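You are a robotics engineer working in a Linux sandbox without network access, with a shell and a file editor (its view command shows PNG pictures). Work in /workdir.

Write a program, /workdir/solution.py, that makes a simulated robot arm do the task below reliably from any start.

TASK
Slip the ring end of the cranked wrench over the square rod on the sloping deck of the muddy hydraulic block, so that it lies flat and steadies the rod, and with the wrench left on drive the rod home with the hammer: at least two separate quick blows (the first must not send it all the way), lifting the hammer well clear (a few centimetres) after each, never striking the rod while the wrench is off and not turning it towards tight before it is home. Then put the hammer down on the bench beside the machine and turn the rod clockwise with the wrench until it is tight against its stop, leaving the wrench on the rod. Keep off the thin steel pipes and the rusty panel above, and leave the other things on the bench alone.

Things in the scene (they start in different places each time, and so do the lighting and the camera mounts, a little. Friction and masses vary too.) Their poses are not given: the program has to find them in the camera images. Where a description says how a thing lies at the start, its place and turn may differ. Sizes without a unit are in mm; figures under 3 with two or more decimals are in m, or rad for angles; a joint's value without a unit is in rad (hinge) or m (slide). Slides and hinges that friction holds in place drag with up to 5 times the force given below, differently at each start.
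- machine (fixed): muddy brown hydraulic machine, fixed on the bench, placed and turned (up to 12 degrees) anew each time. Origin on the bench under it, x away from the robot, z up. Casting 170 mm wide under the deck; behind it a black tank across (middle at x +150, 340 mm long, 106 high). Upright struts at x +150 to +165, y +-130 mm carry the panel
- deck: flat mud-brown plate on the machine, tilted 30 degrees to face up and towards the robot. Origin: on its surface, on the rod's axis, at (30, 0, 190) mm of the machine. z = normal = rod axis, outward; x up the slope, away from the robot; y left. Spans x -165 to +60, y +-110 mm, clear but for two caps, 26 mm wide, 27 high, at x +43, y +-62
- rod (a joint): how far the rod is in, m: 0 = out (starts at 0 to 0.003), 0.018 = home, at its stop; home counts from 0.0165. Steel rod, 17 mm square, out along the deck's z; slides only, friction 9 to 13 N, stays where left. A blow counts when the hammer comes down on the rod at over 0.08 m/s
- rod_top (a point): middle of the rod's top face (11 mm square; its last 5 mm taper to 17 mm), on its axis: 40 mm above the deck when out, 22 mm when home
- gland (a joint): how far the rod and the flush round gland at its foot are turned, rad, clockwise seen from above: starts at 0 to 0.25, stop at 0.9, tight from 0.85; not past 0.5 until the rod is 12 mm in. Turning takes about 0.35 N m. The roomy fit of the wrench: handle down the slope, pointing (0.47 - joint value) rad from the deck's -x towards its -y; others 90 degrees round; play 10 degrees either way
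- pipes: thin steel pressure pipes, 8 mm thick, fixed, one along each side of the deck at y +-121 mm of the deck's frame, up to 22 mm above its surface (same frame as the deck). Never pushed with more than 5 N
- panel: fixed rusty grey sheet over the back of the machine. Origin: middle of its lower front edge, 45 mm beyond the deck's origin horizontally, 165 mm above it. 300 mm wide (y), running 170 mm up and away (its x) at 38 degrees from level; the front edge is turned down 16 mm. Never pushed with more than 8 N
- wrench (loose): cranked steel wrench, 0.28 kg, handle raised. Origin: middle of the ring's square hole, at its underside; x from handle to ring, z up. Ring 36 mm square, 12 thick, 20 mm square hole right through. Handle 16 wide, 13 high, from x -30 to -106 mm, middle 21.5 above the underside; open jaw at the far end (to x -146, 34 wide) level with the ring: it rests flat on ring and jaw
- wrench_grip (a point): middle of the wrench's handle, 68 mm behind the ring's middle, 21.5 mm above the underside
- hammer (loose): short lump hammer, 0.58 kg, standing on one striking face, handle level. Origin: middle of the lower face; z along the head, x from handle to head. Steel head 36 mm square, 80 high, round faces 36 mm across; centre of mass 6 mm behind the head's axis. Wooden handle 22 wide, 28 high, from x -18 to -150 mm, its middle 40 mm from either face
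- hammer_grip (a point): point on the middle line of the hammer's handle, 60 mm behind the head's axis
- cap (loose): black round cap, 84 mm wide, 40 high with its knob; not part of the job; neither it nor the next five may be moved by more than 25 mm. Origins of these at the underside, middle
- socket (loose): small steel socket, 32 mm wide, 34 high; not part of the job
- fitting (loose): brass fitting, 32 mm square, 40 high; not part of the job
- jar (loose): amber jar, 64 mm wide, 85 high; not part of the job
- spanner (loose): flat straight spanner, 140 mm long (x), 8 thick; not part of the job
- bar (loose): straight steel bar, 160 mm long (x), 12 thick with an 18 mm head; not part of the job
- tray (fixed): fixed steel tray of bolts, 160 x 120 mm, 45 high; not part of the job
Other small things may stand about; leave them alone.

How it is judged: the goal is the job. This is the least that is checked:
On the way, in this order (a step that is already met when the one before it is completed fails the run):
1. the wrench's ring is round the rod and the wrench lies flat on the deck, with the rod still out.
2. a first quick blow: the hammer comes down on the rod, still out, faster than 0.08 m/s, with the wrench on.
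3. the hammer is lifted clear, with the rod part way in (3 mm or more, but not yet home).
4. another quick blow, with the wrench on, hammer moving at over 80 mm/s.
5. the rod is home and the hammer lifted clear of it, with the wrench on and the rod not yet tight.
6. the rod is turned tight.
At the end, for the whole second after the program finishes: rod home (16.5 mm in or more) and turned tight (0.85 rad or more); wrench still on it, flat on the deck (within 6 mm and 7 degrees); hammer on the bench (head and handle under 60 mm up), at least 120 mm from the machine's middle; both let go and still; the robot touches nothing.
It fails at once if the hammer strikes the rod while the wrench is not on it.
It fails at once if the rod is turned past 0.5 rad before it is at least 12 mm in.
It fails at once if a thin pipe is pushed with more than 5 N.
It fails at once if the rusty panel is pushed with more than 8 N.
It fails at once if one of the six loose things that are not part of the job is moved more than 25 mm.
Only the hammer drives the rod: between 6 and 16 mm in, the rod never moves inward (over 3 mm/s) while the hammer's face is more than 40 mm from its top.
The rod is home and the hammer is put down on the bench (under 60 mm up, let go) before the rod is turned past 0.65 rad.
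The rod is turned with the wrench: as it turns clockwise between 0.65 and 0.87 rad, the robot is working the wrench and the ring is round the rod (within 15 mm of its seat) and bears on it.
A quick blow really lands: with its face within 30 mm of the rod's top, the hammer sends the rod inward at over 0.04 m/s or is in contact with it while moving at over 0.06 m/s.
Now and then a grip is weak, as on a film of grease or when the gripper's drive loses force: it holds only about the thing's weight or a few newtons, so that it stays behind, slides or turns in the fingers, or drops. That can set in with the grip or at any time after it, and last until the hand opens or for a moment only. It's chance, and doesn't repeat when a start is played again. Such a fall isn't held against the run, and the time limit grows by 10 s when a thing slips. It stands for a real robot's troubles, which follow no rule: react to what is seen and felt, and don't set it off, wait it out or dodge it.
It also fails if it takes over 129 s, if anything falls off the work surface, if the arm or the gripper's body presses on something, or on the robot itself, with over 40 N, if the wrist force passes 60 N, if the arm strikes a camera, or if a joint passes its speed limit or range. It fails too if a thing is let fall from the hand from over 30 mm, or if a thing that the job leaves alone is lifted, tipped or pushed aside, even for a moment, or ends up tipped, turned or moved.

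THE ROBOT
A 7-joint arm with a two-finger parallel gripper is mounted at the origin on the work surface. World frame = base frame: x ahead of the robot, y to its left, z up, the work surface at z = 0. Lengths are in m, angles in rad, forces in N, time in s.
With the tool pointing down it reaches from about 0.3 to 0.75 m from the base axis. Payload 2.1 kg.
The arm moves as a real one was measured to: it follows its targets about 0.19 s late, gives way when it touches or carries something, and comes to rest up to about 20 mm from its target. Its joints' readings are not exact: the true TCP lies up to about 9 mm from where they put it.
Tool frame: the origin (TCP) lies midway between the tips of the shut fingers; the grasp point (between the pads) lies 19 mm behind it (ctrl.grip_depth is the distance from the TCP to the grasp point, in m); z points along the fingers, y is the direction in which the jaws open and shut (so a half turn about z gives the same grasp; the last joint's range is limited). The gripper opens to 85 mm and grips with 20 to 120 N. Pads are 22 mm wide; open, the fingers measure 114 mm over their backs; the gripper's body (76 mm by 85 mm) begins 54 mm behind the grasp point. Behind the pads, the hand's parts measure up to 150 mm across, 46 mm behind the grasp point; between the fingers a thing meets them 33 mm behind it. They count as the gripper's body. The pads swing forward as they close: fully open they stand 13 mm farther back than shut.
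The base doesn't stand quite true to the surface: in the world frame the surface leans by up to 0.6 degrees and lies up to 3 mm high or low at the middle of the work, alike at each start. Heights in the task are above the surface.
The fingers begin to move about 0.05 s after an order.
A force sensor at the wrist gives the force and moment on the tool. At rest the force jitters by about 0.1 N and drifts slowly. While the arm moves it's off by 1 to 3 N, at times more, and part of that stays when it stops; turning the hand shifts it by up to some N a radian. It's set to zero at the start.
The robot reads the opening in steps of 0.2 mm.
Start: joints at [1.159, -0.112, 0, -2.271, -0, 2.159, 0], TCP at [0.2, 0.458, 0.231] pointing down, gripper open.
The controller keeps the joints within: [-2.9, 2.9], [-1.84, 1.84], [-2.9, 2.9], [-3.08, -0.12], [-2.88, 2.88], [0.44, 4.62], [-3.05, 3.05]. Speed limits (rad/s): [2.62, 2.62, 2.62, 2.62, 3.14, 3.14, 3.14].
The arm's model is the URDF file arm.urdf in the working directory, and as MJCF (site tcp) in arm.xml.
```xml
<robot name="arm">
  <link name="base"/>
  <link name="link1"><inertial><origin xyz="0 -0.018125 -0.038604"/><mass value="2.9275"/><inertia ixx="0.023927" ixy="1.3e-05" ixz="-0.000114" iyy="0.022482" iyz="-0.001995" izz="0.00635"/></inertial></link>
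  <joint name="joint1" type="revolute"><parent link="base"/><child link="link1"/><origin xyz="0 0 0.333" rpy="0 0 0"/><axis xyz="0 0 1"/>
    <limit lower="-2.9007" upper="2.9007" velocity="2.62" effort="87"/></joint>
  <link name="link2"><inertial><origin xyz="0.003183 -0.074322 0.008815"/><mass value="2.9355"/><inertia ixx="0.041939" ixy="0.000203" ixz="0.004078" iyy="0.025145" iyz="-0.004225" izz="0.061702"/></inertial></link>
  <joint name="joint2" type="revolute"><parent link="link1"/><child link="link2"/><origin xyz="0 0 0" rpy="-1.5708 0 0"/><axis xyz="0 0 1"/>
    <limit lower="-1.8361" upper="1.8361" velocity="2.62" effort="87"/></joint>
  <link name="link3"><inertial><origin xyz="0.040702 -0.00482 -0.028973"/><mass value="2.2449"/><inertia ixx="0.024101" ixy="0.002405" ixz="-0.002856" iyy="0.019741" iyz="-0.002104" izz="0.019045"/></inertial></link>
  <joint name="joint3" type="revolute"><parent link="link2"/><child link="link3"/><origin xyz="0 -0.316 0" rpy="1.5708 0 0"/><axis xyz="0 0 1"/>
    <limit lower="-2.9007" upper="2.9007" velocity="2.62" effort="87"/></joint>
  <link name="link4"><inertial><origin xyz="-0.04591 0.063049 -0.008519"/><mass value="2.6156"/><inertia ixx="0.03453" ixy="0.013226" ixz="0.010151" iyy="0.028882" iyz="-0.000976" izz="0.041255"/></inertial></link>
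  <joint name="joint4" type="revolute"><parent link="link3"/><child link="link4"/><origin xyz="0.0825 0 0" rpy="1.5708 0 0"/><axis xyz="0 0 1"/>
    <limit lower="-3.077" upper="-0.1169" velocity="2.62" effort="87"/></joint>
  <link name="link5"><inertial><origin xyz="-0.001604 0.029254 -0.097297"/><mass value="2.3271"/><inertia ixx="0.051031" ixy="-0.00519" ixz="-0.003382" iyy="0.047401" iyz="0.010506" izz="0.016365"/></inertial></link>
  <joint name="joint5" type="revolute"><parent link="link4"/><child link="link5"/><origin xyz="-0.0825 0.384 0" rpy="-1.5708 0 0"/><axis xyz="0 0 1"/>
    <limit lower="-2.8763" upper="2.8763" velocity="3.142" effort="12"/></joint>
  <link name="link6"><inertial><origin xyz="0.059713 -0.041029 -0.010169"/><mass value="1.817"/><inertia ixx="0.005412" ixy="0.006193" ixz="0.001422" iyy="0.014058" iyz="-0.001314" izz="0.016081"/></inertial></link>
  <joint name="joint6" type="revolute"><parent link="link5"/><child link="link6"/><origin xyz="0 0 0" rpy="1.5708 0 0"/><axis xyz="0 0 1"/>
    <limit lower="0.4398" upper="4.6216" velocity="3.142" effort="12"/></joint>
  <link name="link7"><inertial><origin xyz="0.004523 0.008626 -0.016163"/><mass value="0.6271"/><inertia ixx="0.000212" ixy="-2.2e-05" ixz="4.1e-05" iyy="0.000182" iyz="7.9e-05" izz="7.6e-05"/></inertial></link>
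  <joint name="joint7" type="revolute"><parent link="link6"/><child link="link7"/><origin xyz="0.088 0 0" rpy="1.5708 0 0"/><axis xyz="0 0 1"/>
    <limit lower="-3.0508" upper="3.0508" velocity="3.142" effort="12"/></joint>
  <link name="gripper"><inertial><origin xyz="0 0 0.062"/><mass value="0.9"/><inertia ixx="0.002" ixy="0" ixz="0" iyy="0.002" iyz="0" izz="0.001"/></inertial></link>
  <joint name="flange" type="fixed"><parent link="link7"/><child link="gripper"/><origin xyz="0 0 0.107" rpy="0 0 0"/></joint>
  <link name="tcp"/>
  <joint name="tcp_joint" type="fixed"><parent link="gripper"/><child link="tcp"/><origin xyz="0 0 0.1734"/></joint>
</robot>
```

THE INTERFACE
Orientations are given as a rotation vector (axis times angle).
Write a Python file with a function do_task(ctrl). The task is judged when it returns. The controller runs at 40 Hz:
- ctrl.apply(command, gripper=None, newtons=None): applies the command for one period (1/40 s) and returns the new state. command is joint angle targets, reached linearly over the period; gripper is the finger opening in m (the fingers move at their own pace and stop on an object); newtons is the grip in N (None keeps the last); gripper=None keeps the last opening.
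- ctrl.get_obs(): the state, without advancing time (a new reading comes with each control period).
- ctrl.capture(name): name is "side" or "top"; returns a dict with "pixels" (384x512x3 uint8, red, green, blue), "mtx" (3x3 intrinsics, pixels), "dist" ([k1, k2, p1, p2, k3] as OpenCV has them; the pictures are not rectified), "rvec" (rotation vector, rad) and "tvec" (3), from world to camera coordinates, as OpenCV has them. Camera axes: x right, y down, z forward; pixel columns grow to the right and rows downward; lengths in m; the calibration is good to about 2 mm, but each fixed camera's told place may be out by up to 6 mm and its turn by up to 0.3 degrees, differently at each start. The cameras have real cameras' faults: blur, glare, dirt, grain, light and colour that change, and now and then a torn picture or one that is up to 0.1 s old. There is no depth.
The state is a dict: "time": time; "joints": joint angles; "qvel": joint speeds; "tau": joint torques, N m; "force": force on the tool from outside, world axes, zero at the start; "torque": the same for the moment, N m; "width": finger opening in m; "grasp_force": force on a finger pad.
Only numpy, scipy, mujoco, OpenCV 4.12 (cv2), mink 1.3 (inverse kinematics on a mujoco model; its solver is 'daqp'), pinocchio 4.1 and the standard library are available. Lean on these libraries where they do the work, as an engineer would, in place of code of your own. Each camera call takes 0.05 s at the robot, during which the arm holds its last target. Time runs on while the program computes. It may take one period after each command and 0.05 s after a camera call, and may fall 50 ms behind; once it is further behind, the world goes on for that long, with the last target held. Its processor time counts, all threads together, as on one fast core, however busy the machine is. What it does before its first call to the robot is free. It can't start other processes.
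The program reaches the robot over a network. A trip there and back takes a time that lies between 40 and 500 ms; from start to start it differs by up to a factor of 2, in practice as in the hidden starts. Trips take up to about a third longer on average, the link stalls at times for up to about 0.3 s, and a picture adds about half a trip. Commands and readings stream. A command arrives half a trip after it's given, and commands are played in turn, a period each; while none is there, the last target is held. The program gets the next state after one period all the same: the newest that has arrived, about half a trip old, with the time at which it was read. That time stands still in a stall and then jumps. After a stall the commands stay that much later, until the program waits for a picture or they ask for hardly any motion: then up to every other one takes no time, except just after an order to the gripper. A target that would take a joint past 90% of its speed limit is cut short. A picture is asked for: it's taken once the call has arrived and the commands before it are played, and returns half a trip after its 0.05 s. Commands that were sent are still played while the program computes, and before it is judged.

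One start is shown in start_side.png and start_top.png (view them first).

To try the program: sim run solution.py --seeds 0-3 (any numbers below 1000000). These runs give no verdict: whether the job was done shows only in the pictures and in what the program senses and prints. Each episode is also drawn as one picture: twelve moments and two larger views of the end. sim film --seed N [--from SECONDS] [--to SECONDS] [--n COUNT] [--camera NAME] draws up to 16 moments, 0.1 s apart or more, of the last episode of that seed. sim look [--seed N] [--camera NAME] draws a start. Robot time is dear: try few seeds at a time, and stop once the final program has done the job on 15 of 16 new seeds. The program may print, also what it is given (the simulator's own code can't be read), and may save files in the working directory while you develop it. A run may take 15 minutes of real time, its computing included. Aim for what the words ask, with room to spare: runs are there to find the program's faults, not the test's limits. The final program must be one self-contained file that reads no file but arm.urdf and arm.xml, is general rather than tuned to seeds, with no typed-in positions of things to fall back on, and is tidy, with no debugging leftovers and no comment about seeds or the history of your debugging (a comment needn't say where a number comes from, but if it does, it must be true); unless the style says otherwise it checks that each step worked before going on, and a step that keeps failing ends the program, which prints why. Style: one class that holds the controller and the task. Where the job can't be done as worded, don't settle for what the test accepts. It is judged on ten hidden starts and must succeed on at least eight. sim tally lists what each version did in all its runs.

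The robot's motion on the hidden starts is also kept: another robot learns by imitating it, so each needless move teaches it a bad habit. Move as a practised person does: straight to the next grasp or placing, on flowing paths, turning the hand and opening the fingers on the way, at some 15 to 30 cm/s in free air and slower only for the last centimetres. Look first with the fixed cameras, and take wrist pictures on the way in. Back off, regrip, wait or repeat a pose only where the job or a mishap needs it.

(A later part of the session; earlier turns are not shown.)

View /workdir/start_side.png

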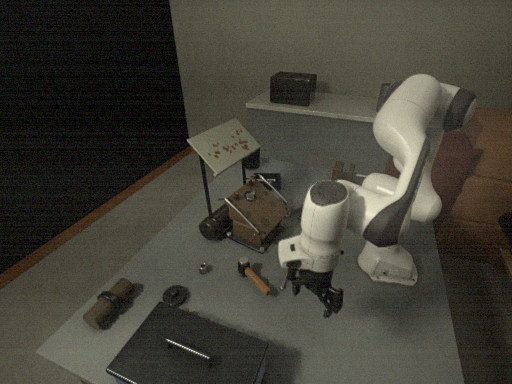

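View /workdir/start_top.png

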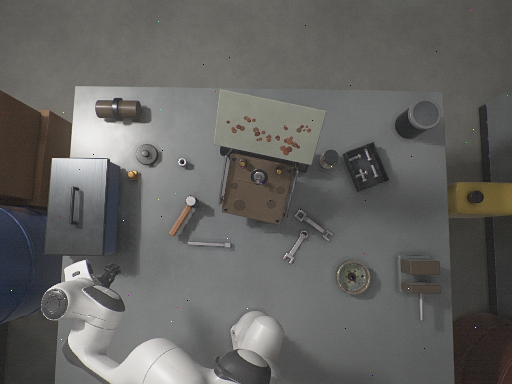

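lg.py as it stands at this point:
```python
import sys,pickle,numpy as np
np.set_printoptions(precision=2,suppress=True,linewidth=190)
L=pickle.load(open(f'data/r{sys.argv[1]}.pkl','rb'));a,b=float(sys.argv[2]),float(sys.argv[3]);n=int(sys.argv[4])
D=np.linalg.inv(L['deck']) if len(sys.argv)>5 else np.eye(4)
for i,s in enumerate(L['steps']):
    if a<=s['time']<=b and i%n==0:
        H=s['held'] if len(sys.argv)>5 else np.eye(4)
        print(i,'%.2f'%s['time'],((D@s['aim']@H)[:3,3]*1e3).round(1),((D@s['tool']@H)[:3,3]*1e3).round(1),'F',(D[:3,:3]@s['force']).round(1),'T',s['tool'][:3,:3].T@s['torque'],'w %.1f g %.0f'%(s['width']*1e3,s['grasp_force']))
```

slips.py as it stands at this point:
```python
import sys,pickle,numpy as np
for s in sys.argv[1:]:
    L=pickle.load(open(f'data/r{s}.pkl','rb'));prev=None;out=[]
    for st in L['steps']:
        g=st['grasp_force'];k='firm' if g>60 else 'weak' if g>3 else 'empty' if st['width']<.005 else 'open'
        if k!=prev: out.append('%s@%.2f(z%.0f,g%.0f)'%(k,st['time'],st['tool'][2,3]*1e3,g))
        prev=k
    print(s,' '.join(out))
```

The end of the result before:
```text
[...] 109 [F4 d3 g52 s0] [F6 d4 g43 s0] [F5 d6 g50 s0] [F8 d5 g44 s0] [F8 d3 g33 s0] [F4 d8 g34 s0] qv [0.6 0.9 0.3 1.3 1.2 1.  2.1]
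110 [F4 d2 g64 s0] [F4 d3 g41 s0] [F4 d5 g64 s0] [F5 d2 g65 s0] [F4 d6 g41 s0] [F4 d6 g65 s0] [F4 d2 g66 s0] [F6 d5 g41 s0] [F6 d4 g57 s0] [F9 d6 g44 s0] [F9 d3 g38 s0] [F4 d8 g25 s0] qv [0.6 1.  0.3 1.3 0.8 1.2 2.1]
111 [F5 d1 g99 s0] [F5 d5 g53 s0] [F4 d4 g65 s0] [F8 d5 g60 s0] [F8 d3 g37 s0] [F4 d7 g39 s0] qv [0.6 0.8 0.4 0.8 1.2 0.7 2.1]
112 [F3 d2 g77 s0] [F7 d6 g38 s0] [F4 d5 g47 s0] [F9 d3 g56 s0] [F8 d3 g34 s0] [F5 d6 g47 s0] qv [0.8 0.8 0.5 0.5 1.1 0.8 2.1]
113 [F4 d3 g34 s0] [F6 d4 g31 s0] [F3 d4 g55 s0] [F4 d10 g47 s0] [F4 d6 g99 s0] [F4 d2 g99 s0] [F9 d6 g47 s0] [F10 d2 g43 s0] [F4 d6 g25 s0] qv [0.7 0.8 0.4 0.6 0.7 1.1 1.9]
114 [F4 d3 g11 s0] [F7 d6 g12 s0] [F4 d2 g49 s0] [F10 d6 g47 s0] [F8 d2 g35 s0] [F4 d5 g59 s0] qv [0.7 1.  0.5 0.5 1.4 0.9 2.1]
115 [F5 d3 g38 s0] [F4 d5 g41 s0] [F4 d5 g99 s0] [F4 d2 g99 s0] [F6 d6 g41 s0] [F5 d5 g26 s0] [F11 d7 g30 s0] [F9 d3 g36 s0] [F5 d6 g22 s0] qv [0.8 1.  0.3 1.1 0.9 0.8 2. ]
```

```bash
cd /workdir; mkdir -p data/F; cp data/r1??.pkl data/F; python slips.py 105 107 110 106 | cut -c1-420; python lg.py 101 9.6 11.2 6 | cut -c1-130; cat > t12.py <<'E'
exec(open('part1.py').read()+open('part2.py').read())
import pickle
np.set_printoptions(precision=1,suppress=True,linewidth=170)
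L=pickle.load(open('data/r101.pkl','rb'));print([(n['pose'][:2,3]*1e3,heading(n['pose'])) for k,i,n in L['notes'] if k=='grasp'])
T=[x[2]['pixels'][...,::-1] for x in L['shots'] if x[0]=='top'][:5]+[pickle.load(open('data/r103.pkl','rb'))['shots'][0][2]['pixels'][...,::-1]]
cv2.imwrite('a.png',cv2.resize(np.vstack([np.hstack(T[:3]),np.hstack(T[3:])]),None,fx=1.25,fy=1.25,interpolation=cv2.INTER_CUBIC))
for s in range(100,116):
    L=pickle.load(open(f'data/r{s}.pkl','rb'));o=[]
    for k,i,n in L['notes']:
        if k=='hover': o.append(find_arm_offset(make_view([x[2] for x in L['shots'] if x[1]==i and x[0]=='top'][:1],L['shifts']['top']),n['tool'])[:2]*1e3)
    print(s,L['shifts']['top']*1e3,L['shifts']['side']*1e3,*o)
L=pickle.load(open('data/r105.pkl','rb'));_,i,n=[x for x in L['notes'] if x[0]=='route'][-1]
for x in L['steps'][i+20:i+n['n']+20:8]: print(x['time'],x['aim'][:3,3]*1e3,x['tool'][:3,3]*1e3,x['qd'].round(2).tolist())
E
python t12.py
```

View /workdir/a.png

```text
105 open@2.02(z228,g0) firm@8.20(z10,g70) open@16.32(z169,g0) firm@20.94(z22,g98) weak@21.19(z23,g55) open@21.81(z55,g0) empty@21.89(z64,g0) open@22.46(z67,g0) weak@29.13(z22,g56) firm@29.16(z22,g116) weak@29.39(z23,g53) open@29.96(z52,g0) empty@30.06(z62,g0) open@30.66(z67,g0) weak@37.31(z22,g15) firm@37.33(z22,g99) open@50.27(z21,g0) weak@53.81(z163,g42) firm@53.83(z163,g120) weak@58.02(z175,g30) open@58.04(z175,g2
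107 open@2.65(z228,g0) firm@8.35(z6,g106) weak@8.61(z6,g25) open@11.42(z5,g0) weak@18.54(z6,g41) firm@18.55(z6,g74) weak@18.85(z6,g50) open@21.68(z5,g0) weak@28.76(z6,g3) firm@28.78(z6,g106) open@37.93(z166,g0) weak@41.07(z21,g56) firm@41.09(z22,g117) open@53.24(z22,g0) weak@56.29(z158,g9) firm@56.32(z158,g115) weak@61.35(z170,g51) open@61.38(z170,g2)
110 open@2.17(z228,g0) firm@5.53(z6,g119) weak@5.72(z6,g49) open@8.01(z6,g1) firm@15.88(z6,g76) weak@16.17(z6,g20) open@16.77(z27,g0) empty@16.82(z32,g0) open@17.36(z36,g0) firm@24.96(z6,g76) weak@32.93(z166,g12) open@32.98(z166,g0) weak@36.31(z22,g34) firm@36.34(z22,g116) weak@48.89(z23,g6) open@48.92(z23,g0) weak@51.88(z157,g16) firm@51.91(z157,g115) open@55.72(z169,g3)
106 open@1.82(z228,g0) weak@5.21(z6,g42) firm@5.23(z6,g120) weak@12.68(z164,g13) open@12.70(z164,g0) firm@15.61(z23,g116) weak@15.82(z23,g49) open@16.44(z51,g0) empty@16.54(z55,g0) open@17.02(z57,g0) firm@23.48(z23,g99) open@34.37(z23,g0) firm@37.61(z157,g84) weak@41.74(z170,g14) open@41.83(z170,g1)
192 9.65 [ 624.3 -318.4   40.7] [ 558.  -383.6  144.5] F [-1.5 -1.3  1.1] T [ 0.06  0.04 -0.01] w 48.0 g 0
198 9.77 [ 625.3 -320.    19.4] [ 562.4 -381.3  137.9] F [-0.1 -2.1  2.4] T [ 0.08  0.03 -0.01] w 48.0 g 0
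204 9.97 [ 625.4 -321.3    8.6] [ 586.5 -357.2  103.2] F [ 0.1  1.3 -0.2] T [ 0.    0.1  -0.01] w 48.0 g 0
210 10.13 [ 625.5 -321.3    8.1] [ 609.  -331.5   71.5] F [ 0.3  0.6 -1.3] T [-0.07  0.19 -0.01] w 48.0 g 0
216 10.28 [ 625.5 -321.3    8.1] [ 622.4 -317.7   47.6] F [ 1.1  1.1 -0.3] T [-0.08  0.2  -0.02] w 48.0 g 0
222 10.42 [ 625.5 -321.3    8.1] [ 630.4 -319.7   36.4] F [-1.5  1.1 13.2] T [-0.32  0.18 -0.04] w 48.0 g 5
228 10.56 [ 625.5 -321.3    8.1] [ 635.2 -323.7   35.6] F [-1.7  0.9 12.1] T [-0.35  0.1  -0.02] w 48.0 g 4
234 10.69 [ 625.5 -321.3    8.1] [ 635.9 -324.1   35.5] F [-0.6  1.1 11.9] T [-0.61  0.14 -0.02] w 45.5 g 4
240 10.82 [ 625.5 -321.3    8.1] [ 635.  -323.1   31.5] F [ 0.4 -0.5 -0. ] T [ 0.02  0.13 -0.02] w 26.0 g 0
246 11.03 [ 625.5 -321.3    8.1] [ 632.8 -325.3   26.8] F [-1.8  1.  11.5] T [ 0.38  0.26 -0.03] w 0.2 g 6
252 11.18 [ 625.5 -321.3    8.1] [ 632.6 -325.5   26.7] F [-2.1  0.8 11.3] T [ 0.46  0.14 -0.02] w 0.0 g 6
[(array([ 601.5, -254.1]), np.float64(1.6846821454134764)), (array([422.1, 324.2]), np.float64(2.9698014310118035))]
100 [0.8 8.9 0.4] [-4.1 -0.4  5.4] [-1.7  2.2] [-3.3  0.7]
101 [-1.1  2.4 -0. ] [-1.7  4.2 -1.4] [-0.6  2.1] [-1.1  2.9]
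102 [-4.3 -3.1 -0.6] [ 1.8  2.5 -2.3] [1.1 1.5] [0.5 1. ]
103 [-2.3 -1.3 -0.4] [ 2.3  1.3 -0.4] [-2.1  8.7] [-2.5  7.5]
104 [4.4 1.  0.1] [3.5 0.4 0.1] [-0.3  3.6] [-0.3  3.1]
105 [-10.1  -6.7  -0.8] [ 2.5  0.1 -1.5] [0. 0.] [-3.3  2.2]
106 [-1.1  4.8  0.5] [-4.1  1.6  1. ] [-1.7  2.1] [-1.9  1.7]
107 [-2.8  9.   0.7] [-4.8  0.3  4.8] [-3.1  2.5] [-3.9  3.9]
108 [-1.4  3.5  0.1] [-4.6 -2.4  3.5] [-1.4  1. ] [0. 0.]
109 [3.2 8.9 0.5] [ 2.5 -1.7  6.5] [0.3 1.6] [0.4 1.6]
110 [10.7  1.5  1.8] [-6.5  5.4 -9.1] [0.3 2.7] [0.3 2. ]
111 [-3.6  8.4  0.6] [-10.6   2.8   1.7] [-3.6  2.3] [-3.9  2.5]
112 [-0.2 -4.6 -0.8] [ 4.6  3.6 -3.8] [-2.1  0.9] [-3.   0.7]
113 [-7.7 -0.3 -0.2] [-6.  -1.2  1.4] [-2.7  1.8] [-2.8  3.2]
114 [5.1 7.7 0.7] [-0.4  3.1  1.2] [0. 0.] [0.2 1.1]
115 [-0.3  1.2 -0.1] [-0.3  2.1 -0.6] [-1.8  3.3] [-1.8  3.6]
50.5833 [ 575.5 -430.2  107.6] [ 574.9 -430.    19.6] [-0.63, 0.8, -0.03, -1.24, 0.04, 1.92, 0.1]
50.8 [ 571.  -420.2  137.1] [ 578.1 -432.7   49.5] [-0.63, 0.72, -0.02, -1.3, 0.03, 1.91, 0.08]
51.0 [ 558.2 -394.   153.5] [ 579.9 -434.2   96.4] [-0.62, 0.58, -0.01, -1.5, 0.03, 1.99, 0.03]
51.2167 [ 537.4 -351.5  177.5] [ 577.9 -427.9  133.1] [-0.61, 0.38, 0.01, -1.75, 0.04, 2.1, -0.06]
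51.4083 [ 510.4 -296.2  204. ] [ 566.7 -403.7  147.2] [-0.58, 0.16, 0.04, -2.01, 0.05, 2.2, -0.17]
51.625 [ 480.  -234.   224.6] [ 552.4 -367.   174.4] [-0.53, -0.07, 0.05, -2.27, 0.08, 2.29, -0.28]
51.8083 [ 449.8 -172.3  234.1] [ 534.1 -319.5  210. ] [-0.45, -0.28, 0.06, -2.49, 0.09, 2.37, -0.37]
52.0 [ 423.3 -118.1  234.2] [ 501.6 -255.6  231.2] [-0.35, -0.46, 0.08, -2.67, 0.08, 2.44, -0.42]
52.225 [403.4 -77.3 230.4] [ 461.1 -180.5  236.8] [-0.27, -0.58, 0.09, -2.8, 0.07, 2.48, -0.42]
52.4333 [392.1 -52.8 226. ] [ 433.3 -128.3  237.2] [-0.21, -0.65, 0.1, -2.86, 0.05, 2.51, -0.41]
52.625 [395.7 -43.5 209.9] [406.5 -80.5 232.6] [-0.18, -0.61, 0.11, -2.89, 0.03, 2.58, -0.39]
52.7917 [409.2 -42.7 181.4] [394.3 -59.  228.9] [-0.18, -0.49, 0.11, -2.89, 0.01, 2.7, -0.37]
53.0333 [417.8 -42.7 163.6] [391.  -44.9 217.7] [-0.19, -0.41, 0.11, -2.88, -0.01, 2.77, -0.35]
53.225 [418.6 -42.7 162. ] [404.3 -42.9 187.4] [-0.19, -0.4, 0.11, -2.88, -0.01, 2.78, -0.34]
53.4333 [418.6 -42.7 162. ] [416.1 -42.5 164.7] [-0.19, -0.4, 0.11, -2.88, -0.01, 2.78, -0.34]
53.6083 [418.6 -42.7 162. ] [418.7 -42.5 162.6] [-0.19, -0.4, 0.11, -2.88, -0.01, 2.78, -0.34]
```

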